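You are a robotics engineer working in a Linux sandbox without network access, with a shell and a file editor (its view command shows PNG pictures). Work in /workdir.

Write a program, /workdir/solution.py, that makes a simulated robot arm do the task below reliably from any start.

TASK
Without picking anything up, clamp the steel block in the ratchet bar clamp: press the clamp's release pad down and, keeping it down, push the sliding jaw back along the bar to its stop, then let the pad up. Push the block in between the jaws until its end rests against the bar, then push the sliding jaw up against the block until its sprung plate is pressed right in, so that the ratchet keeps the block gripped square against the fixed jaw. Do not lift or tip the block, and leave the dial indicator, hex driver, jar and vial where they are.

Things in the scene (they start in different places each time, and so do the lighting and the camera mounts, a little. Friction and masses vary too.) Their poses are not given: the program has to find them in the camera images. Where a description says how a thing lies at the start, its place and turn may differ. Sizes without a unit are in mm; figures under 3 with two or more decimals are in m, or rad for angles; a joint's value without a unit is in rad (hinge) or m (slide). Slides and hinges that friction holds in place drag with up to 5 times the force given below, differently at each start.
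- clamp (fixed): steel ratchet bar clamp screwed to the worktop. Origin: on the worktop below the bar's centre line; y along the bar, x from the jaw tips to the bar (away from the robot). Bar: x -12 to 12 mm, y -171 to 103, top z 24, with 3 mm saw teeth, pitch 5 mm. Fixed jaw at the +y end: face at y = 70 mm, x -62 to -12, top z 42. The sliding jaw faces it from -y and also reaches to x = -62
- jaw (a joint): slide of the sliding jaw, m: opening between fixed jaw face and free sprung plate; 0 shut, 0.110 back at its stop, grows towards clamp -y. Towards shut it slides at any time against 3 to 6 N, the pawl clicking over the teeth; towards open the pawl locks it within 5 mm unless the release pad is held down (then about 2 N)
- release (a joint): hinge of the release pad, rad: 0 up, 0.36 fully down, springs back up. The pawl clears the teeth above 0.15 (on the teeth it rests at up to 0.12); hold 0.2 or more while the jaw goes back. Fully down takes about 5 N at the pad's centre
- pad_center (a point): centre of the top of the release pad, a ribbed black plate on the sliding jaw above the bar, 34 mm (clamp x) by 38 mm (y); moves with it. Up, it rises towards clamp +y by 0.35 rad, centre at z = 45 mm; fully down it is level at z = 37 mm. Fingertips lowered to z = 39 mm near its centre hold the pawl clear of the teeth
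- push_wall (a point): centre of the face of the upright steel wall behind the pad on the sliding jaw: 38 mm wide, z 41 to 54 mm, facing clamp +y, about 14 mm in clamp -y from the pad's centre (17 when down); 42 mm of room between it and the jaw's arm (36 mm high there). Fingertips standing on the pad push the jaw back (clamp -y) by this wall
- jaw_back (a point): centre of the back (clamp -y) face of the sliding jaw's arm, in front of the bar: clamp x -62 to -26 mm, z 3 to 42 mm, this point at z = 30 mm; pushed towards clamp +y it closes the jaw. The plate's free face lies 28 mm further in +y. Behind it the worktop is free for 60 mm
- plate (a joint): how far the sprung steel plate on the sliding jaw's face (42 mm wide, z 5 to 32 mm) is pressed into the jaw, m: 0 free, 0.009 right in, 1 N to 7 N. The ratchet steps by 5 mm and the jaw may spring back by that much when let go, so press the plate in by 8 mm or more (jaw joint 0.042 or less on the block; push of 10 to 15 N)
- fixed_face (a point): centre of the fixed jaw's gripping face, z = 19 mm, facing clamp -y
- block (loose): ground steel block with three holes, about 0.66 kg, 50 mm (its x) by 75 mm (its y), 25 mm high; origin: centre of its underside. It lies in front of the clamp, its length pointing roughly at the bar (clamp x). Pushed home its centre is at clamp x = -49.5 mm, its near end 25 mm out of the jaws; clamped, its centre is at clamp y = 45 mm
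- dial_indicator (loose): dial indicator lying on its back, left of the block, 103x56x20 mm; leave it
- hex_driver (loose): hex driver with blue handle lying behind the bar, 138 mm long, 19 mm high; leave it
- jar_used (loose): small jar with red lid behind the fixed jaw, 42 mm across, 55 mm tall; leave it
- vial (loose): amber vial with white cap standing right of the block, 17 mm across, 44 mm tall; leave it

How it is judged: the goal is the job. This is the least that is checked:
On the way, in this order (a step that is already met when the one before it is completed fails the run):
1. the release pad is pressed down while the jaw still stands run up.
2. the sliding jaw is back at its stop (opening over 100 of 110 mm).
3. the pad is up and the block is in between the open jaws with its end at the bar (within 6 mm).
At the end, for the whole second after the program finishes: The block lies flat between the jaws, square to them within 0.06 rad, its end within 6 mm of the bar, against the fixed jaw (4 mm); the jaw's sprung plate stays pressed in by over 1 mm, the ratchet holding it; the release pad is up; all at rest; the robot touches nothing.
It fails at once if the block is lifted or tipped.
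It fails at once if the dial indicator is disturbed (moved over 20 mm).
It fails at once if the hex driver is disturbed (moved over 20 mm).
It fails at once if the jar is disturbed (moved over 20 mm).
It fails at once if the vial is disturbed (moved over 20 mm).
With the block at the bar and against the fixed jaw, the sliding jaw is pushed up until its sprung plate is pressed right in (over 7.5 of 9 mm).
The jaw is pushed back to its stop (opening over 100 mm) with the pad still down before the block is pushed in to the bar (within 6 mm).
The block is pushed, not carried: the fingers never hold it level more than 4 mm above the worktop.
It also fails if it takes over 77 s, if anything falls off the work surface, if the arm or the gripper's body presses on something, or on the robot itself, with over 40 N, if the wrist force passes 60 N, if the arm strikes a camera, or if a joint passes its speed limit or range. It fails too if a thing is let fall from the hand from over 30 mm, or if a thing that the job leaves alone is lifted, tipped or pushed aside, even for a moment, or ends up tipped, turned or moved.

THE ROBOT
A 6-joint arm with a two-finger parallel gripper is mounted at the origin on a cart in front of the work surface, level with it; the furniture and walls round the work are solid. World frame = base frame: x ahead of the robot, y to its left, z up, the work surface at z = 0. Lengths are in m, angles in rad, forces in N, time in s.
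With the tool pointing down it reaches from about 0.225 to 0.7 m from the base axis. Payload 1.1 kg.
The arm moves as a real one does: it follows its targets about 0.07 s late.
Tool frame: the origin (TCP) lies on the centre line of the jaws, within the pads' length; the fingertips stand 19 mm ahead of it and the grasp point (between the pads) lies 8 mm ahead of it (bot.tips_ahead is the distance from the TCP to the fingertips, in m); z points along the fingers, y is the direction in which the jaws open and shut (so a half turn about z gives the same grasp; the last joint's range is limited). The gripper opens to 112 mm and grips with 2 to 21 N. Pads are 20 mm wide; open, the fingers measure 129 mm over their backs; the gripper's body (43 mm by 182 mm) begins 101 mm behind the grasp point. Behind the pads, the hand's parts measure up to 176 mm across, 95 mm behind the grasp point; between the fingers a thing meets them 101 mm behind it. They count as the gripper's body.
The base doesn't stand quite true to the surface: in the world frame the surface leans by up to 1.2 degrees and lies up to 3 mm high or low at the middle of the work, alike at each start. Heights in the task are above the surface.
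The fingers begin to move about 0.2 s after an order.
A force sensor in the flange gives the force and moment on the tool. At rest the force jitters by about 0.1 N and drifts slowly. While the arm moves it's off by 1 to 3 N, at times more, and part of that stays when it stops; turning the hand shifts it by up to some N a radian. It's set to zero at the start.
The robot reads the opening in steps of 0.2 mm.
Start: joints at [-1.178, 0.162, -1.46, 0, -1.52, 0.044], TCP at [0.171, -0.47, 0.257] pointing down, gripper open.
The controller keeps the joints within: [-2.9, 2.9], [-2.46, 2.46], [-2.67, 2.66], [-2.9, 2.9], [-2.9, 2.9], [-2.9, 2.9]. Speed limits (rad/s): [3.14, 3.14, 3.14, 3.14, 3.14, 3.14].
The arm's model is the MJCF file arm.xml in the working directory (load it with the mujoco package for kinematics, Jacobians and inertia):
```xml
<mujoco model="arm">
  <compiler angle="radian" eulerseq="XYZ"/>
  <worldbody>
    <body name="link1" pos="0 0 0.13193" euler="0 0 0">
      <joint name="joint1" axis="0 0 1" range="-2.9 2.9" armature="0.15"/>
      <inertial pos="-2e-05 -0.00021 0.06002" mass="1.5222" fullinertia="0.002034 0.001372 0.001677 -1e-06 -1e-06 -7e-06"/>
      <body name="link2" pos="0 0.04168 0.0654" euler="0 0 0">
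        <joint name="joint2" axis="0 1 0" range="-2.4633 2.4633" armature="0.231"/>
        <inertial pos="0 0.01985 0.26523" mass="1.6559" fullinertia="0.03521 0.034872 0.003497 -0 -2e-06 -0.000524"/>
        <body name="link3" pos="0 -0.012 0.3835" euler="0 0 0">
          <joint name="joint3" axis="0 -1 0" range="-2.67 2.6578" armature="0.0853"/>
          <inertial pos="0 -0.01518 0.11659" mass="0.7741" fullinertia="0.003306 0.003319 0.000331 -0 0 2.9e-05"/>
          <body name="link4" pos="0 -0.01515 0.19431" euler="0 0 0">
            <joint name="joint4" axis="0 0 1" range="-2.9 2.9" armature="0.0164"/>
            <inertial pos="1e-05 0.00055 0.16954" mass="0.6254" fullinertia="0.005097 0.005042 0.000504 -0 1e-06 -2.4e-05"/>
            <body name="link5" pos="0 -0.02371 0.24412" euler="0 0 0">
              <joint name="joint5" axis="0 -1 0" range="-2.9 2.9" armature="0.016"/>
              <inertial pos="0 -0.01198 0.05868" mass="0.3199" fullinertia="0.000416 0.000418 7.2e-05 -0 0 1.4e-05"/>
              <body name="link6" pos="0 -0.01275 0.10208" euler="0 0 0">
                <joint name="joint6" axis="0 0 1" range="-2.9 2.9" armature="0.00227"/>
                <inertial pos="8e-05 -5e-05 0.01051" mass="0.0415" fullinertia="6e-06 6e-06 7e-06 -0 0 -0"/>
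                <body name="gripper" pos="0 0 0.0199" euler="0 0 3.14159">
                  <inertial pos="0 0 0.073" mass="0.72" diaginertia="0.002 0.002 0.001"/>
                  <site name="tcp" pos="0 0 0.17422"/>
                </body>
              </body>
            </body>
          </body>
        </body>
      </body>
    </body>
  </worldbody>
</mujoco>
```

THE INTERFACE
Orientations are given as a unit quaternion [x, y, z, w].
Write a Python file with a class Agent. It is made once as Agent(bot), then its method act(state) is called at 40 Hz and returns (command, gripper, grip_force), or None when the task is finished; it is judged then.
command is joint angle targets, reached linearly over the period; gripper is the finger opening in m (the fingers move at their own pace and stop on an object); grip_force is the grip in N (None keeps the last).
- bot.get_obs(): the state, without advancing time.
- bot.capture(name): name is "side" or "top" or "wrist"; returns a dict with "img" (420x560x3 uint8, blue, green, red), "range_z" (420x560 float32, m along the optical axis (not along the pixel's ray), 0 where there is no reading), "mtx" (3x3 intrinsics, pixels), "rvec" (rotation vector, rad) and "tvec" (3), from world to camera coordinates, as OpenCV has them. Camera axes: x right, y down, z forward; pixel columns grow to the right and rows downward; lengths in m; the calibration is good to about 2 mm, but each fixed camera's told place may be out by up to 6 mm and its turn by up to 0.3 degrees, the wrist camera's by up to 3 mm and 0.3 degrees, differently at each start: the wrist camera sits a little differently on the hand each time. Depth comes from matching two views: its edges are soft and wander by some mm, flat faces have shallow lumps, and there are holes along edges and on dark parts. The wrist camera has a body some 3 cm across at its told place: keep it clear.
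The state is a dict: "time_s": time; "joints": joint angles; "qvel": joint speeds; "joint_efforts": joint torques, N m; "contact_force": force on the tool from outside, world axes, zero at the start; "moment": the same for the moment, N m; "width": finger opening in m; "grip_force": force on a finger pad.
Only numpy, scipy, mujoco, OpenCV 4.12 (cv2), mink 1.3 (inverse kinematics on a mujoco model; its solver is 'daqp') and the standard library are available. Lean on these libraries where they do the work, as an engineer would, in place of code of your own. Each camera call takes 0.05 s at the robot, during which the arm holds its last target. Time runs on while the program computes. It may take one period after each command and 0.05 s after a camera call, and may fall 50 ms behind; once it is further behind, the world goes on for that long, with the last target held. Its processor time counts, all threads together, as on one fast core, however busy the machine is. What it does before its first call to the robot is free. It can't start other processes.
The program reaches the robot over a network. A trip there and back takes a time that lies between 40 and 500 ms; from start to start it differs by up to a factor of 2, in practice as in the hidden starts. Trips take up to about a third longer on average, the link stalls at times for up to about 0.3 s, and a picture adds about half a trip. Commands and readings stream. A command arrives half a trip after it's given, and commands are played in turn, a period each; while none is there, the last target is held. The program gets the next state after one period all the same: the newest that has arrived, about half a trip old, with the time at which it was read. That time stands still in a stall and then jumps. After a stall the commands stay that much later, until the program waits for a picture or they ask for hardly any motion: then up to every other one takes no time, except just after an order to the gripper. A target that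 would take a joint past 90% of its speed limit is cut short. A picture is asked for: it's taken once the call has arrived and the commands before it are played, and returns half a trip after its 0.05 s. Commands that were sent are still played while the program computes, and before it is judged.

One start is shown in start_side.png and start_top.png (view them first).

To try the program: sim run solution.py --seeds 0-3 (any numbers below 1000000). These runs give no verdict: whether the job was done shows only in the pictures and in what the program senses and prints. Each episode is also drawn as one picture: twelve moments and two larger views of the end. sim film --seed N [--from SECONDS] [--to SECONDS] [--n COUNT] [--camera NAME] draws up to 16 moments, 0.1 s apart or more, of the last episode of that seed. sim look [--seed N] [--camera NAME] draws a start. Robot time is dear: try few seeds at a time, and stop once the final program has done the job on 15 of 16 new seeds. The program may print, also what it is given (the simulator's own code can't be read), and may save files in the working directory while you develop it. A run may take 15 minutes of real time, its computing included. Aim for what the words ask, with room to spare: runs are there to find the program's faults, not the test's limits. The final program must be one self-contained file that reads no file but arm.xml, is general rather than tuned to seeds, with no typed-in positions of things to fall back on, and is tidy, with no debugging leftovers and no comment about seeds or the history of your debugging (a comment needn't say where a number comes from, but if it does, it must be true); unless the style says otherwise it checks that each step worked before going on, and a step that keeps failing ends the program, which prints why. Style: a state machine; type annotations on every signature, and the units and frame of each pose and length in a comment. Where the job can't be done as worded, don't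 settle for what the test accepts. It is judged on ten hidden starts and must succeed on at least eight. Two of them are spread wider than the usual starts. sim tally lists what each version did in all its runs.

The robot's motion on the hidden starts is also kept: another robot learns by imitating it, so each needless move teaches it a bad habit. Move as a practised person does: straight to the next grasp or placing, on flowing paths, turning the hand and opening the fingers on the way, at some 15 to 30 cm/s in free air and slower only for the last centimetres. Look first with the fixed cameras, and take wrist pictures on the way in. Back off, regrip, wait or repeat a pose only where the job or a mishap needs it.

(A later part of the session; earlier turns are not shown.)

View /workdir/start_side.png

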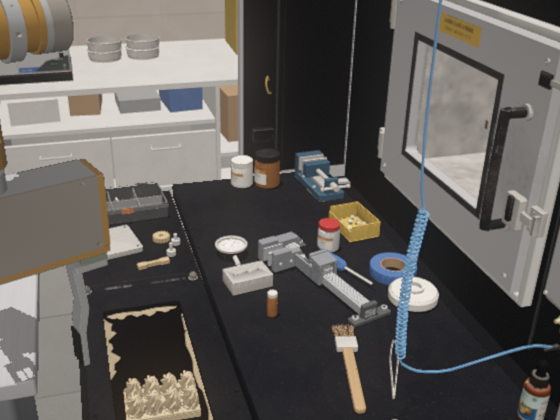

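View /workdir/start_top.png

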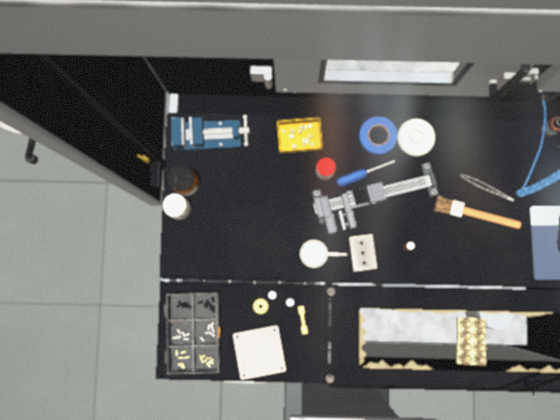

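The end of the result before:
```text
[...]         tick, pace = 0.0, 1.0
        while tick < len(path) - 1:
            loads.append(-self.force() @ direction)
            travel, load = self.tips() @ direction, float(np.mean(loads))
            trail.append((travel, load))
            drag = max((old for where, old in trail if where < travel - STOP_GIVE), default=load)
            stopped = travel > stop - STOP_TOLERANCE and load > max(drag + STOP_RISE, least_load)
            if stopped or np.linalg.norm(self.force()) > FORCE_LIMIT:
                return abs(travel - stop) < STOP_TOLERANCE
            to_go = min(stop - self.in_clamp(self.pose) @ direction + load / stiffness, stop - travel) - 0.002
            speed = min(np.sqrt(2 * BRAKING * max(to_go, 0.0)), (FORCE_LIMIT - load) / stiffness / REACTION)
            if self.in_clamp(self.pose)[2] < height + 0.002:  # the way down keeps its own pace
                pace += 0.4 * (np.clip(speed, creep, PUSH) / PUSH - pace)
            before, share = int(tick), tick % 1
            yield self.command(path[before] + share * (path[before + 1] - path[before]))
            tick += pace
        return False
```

```bash
cd /workdir; sed -i 's/CARRY_Z/TRAVEL_Z/g' solution.py; cat solution.py logtail.txt > fault.py; cat >> fault.py <<'E'

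_B2=Agent
class Agent(_B2):
    n=0;m=0
    def press_pad(s):
        global PAD_PRESS_Z
        s.n+=1
        if s.n==1:
            PAD_PRESS_Z=.047;y=PAD_Y-s.opening
            yield from s.move([(s.at(0,y,.058),APPROACH),(s.at(0,y,PAD_PRESS_Z),TOUCH)]);return State.OPEN_JAW
        PAD_PRESS_Z=.0365
        return (yield from super().press_pad())
    def push_to_stop(s,legs,d,stop,*a):
        if d[0]==1 and s.m==0:
            s.m=1;yield from s.move(legs);return True
        return (yield from super().push_to_stop(legs,d,stop,*a))
E
sim run fault.py --seeds 9
```

```text
seed 9: ran (30.79 s, 0.83 s of it while the program computed)
  peaks (forces smoothed over 0.04 s; joint_speed as a share of its limit): {'wrist_N': 36.63, 'joint_speed': 0.31}
  printed:
    0.0 jaw opening 37.6 mm, block at clamp x -115.6 mm, y 23.4 mm, turned 0.047 rad [638.1  90.3  -0.9] 0.23
    4.03 jaw opening 36.5 mm, block at clamp x -115.6 mm, y 23.4 mm, turned 0.047 rad [631.4  85.9  -3. ] 0.221
       pad [  0.2 -20.6  48.5] [-0.2 -1.1  0.3]
       push False t 7.17 past stop -68.3 [ -1.4 -33.2  46.1] [-13.6  29.   14.1]
    Back to LOCATE_PAD: the jaw is not back at its stop (jaw opening 41.5 mm, block at clamp x -116.2 mm, y 23.2 mm, turned 0.131 rad)
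    9.38 jaw opening 41.5 mm, block at clamp x -116.2 mm, y 23.2 mm, turned 0.131 rad [631.4  85.9  -3. ] 0.221
    10.92 jaw opening 41.2 mm, block at clamp x -116.2 mm, y 23.2 mm, turned 0.131 rad [631.4  85.8  -3. ] 0.221
       pad [  0.7 -23.   39.4] [-0.9  2.6  4.6]
       push True t 14.53 past stop -0.5 [   0.5 -101.    37. ] [-1.8 11.3  8.8]
    16.15 jaw opening 109.8 mm, block at clamp x -116.2 mm, y 23.5 mm, turned 0.123 rad [631.4  85.8  -3. ] 0.221
    Back to PUSH_BLOCK: the block is not square at the bar (jaw opening 109.7 mm, block at clamp x -73.9 mm, y 23.0 mm, turned 0.002 rad)
    19.6 jaw opening 109.7 mm, block at clamp x -73.9 mm, y 23.0 mm, turned 0.002 rad [631.4  85.8  -3. ] 0.221
       push True t 22.81 past stop -1.0 [-98.   22.9  12.4] [-8.6  0.5  3.9]
    24.26 jaw opening 109.7 mm, block at clamp x -49.3 mm, y 22.7 mm, turned 0.005 rad [631.4  85.8  -3. ] 0.221
       push True t 27.88 past stop 0.7 [-45.5  -6.8  25.2] [ -0.6 -20.1  -1.4]
    Done: jaw opening 40.7 mm, block at clamp x -50.3 mm, y 44.6 mm, turned 0.007 rad
    29.11 jaw opening 40.7 mm, block at clamp x -50.3 mm, y 44.6 mm, turned 0.007 rad [631.4  85.8  -3. ] 0.221
    /workdir/data/r_1799215126641462953.pkl [-0.1  0.9 -0.3]
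seed 9 drawn, picture: /workdir/pics/film_19_9.png
1 run
```

```bash
cd /workdir; sim run solution.py --seeds 100-107 2>&1 | grep -v printed
```

```text
seed 100: ran (21.42 s, 0.33 s of it while the program computed)
  peaks (forces smoothed over 0.04 s; joint_speed as a share of its limit): {'wrist_N': 24.17, 'joint_speed': 0.26}
    Done: jaw opening 40.7 mm, block at clamp x -50.5 mm, y 44.5 mm, turned -0.008 rad
seed 101: ran (21.79 s, 0.27 s of it while the program computed)
  peaks (forces smoothed over 0.04 s; joint_speed as a share of its limit): {'wrist_N': 21.15, 'joint_speed': 0.29}
    Done: jaw opening 40.7 mm, block at clamp x -50.6 mm, y 44.8 mm, turned 0.001 rad
seed 102: ran (21.43 s, 0.27 s of it while the program computed)
  peaks (forces smoothed over 0.04 s; joint_speed as a share of its limit): {'wrist_N': 22.82, 'joint_speed': 0.25}
    Done: jaw opening 40.6 mm, block at clamp x -50.2 mm, y 44.2 mm, turned 0.000 rad
seed 103: ran (22.09 s, 0.28 s of it while the program computed)
  peaks (forces smoothed over 0.04 s; joint_speed as a share of its limit): {'wrist_N': 26.92, 'joint_speed': 0.23}
    Done: jaw opening 40.7 mm, block at clamp x -49.3 mm, y 44.0 mm, turned -0.013 rad
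seed 104: ran (21.09 s, 0.24 s of it while the program computed)
  peaks (forces smoothed over 0.04 s; joint_speed as a share of its limit): {'wrist_N': 19.34, 'joint_speed': 0.27}
    Done: jaw opening 40.7 mm, block at clamp x -49.2 mm, y 44.6 mm, turned -0.009 rad
seed 105: ran (21.85 s, 0.29 s of it while the program computed)
  peaks (forces smoothed over 0.04 s; joint_speed as a share of its limit): {'wrist_N': 26.28, 'joint_speed': 0.26}
    Done: jaw opening 40.5 mm, block at clamp x -50.1 mm, y 44.9 mm, turned 0.007 rad
seed 106: ran (21.14 s, 0.29 s of it while the program computed)
  peaks (forces smoothed over 0.04 s; joint_speed as a share of its limit): {'wrist_N': 19.83, 'joint_speed': 0.28}
    Done: jaw opening 41.2 mm, block at clamp x -49.7 mm, y 44.0 mm, turned -0.015 rad
seed 107: ran (22.07 s, 0.26 s of it while the program computed)
  peaks (forces smoothed over 0.04 s; joint_speed as a share of its limit): {'wrist_N': 24.67, 'joint_speed': 0.29}
    Done: jaw opening 40.7 mm, block at clamp x -50.4 mm, y 45.3 mm, turned 0.004 rad
seed 100 drawn, picture: /workdir/pics/film_27_100.png
seed 101 drawn, picture: /workdir/pics/film_27_101.png
seed 102 drawn, picture: /workdir/pics/film_27_102.png
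seed 103 drawn, picture: /workdir/pics/film_27_103.png
seed 104 drawn, picture: /workdir/pics/film_27_104.png
seed 105 drawn, picture: /workdir/pics/film_27_105.png
seed 106 drawn, picture: /workdir/pics/film_27_106.png
seed 107 drawn, picture: /workdir/pics/film_27_107.png
8 run
```

```bash
cd /workdir; sim run solution.py --seeds 108-115 2>&1 | grep -v -e printed -e drawn; python - <<'E'
import cv2,glob,numpy as np
ims=[cv2.imread(glob.glob(f'pics/film_*_{s}.png')[0]) for s in range(100,116)]
w=[cv2.resize(i[675:1060,:600],(480,308),interpolation=cv2.INTER_AREA) for i in ims]
cv2.imwrite('a.png',np.vstack([np.hstack(w[k:k+4]) for k in range(0,16,4)]))
w=[np.vstack([cv2.resize(i[y+70:y+180,x+70:x+230],None,fx=1.5,fy=1.5,interpolation=cv2.INTER_CUBIC) for x,y in((0,0),(900,450))]) for i in ims]
cv2.imwrite('b.png',np.vstack([np.hstack(w[:8]),np.hstack(w[8:])]))
E
sim tally
```

View /workdir/a.png

View /workdir/b.png

```text
seed 108: ran (21.36 s, 0.26 s of it while the program computed)
  peaks (forces smoothed over 0.04 s; joint_speed as a share of its limit): {'wrist_N': 22.82, 'joint_speed': 0.27}
    Done: jaw opening 40.6 mm, block at clamp x -48.9 mm, y 44.1 mm, turned -0.006 rad
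seed 109: ran (21.54 s, 0.33 s of it while the program computed)
  peaks (forces smoothed over 0.04 s; joint_speed as a share of its limit): {'wrist_N': 24.75, 'joint_speed': 0.23}
    Done: jaw opening 40.5 mm, block at clamp x -49.9 mm, y 44.5 mm, turned 0.003 rad
seed 110: ran (21.68 s, 0.25 s of it while the program computed)
  peaks (forces smoothed over 0.04 s; joint_speed as a share of its limit): {'wrist_N': 25.97, 'joint_speed': 0.22}
    Done: jaw opening 41.0 mm, block at clamp x -49.8 mm, y 44.4 mm, turned -0.007 rad
seed 111: ran (21.15 s, 0.28 s of it while the program computed)
  peaks (forces smoothed over 0.04 s; joint_speed as a share of its limit): {'wrist_N': 25.5, 'joint_speed': 0.31}
    Done: jaw opening 40.2 mm, block at clamp x -50.1 mm, y 45.7 mm, turned 0.022 rad
seed 112: ran (22.07 s, 0.28 s of it while the program computed)
  peaks (forces smoothed over 0.04 s; joint_speed as a share of its limit): {'wrist_N': 19.88, 'joint_speed': 0.27}
    Done: jaw opening 40.8 mm, block at clamp x -50.6 mm, y 44.6 mm, turned 0.015 rad
seed 113: ran (21.87 s, 0.27 s of it while the program computed)
  peaks (forces smoothed over 0.04 s; joint_speed as a share of its limit): {'wrist_N': 24.31, 'joint_speed': 0.28}
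    Done: jaw opening 40.7 mm, block at clamp x -49.0 mm, y 44.6 mm, turned 0.003 rad
seed 114: ran (21.67 s, 0.27 s of it while the program computed)
  peaks (forces smoothed over 0.04 s; joint_speed as a share of its limit): {'wrist_N': 22.03, 'joint_speed': 0.31}
    Done: jaw opening 41.1 mm, block at clamp x -49.7 mm, y 44.9 mm, turned 0.015 rad
seed 115: ran (20.73 s, 0.24 s of it while the program computed)
  peaks (forces smoothed over 0.04 s; joint_speed as a share of its limit): {'wrist_N': 22.83, 'joint_speed': 0.3}
    Done: jaw opening 41.2 mm, block at clamp x -50.9 mm, y 44.5 mm, turned -0.006 rad
8 run
version 1, cap.py: 6 runs, on seeds 0-5; peak wrist force 0 N, highest fall 0 mm, largest shift of a thing to be left alone 0 mm
version 2, cap2.py: 1 runs, on seeds 0; peak wrist force 1 N, highest fall 0 mm, largest shift of a thing to be left alone 0 mm
version 3, dev.py: 1 runs, on seeds 0; peak wrist force 12 N, highest fall 0 mm, largest shift of a thing to be left alone 0 mm
version 4, dev.py: 2 runs, on seeds 0-1; peak wrist force 36 N, highest fall 0 mm, largest shift of a thing to be left alone 0 mm
version 5, dev.py: 4 runs, on seeds 1-4; peak wrist force 29 N, highest fall 0 mm, largest shift of a thing to be left alone 0 mm
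version 6, dev.py: 4 runs, on seeds 5-8; peak wrist force 26 N, highest fall 0 mm, largest shift of a thing to be left alone 0 mm
version 7, fault.py: 1 runs, on seeds 9; peak wrist force 37 N, highest fall 0 mm, largest shift of a thing to be left alone 0 mm
version 8, solution.py as it stands: 16 runs, on seeds 100-115; peak wrist force 27 N, highest fall 0 mm, largest shift of a thing to be left alone 0 mm
```

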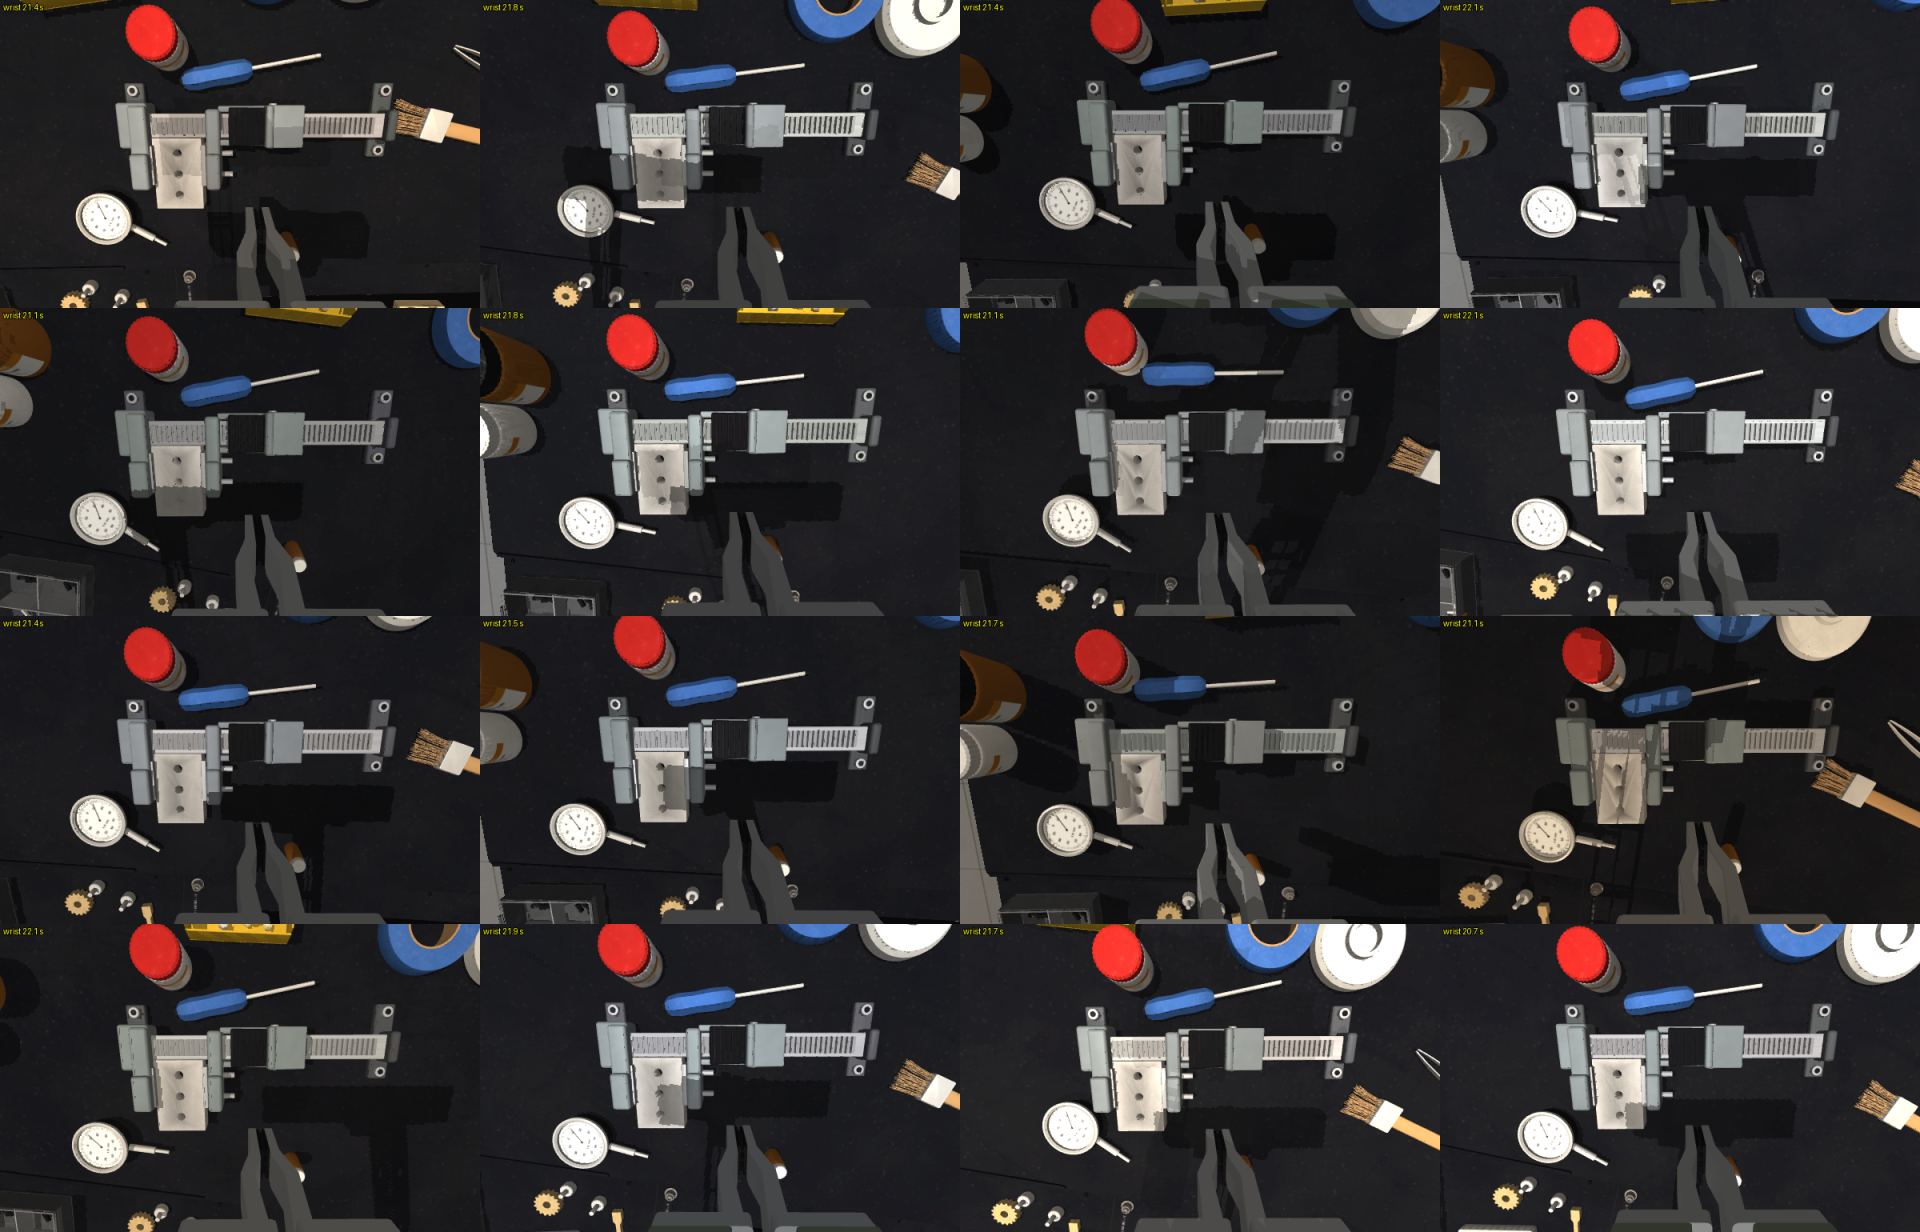

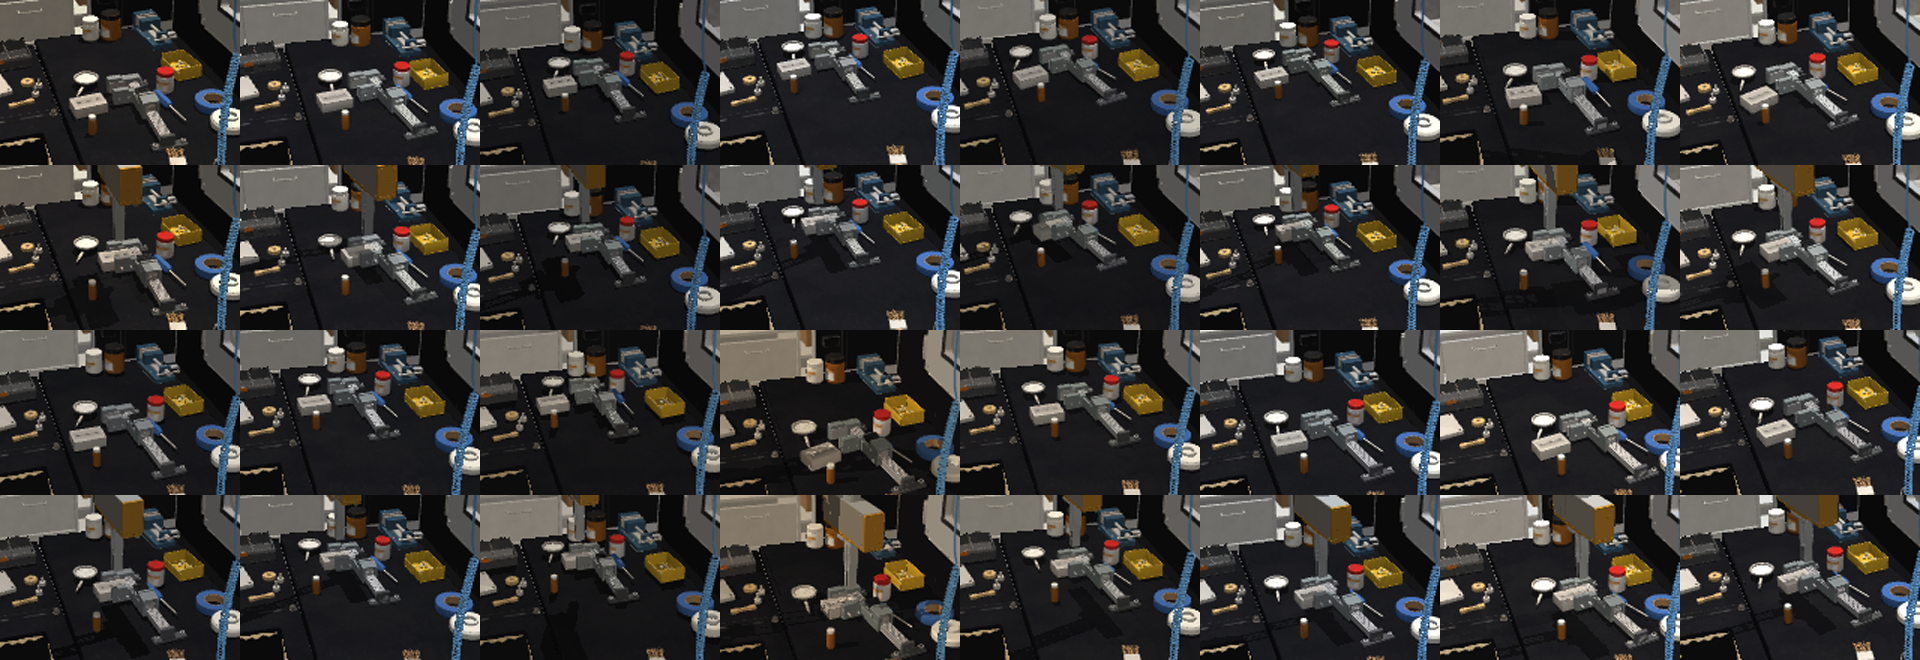

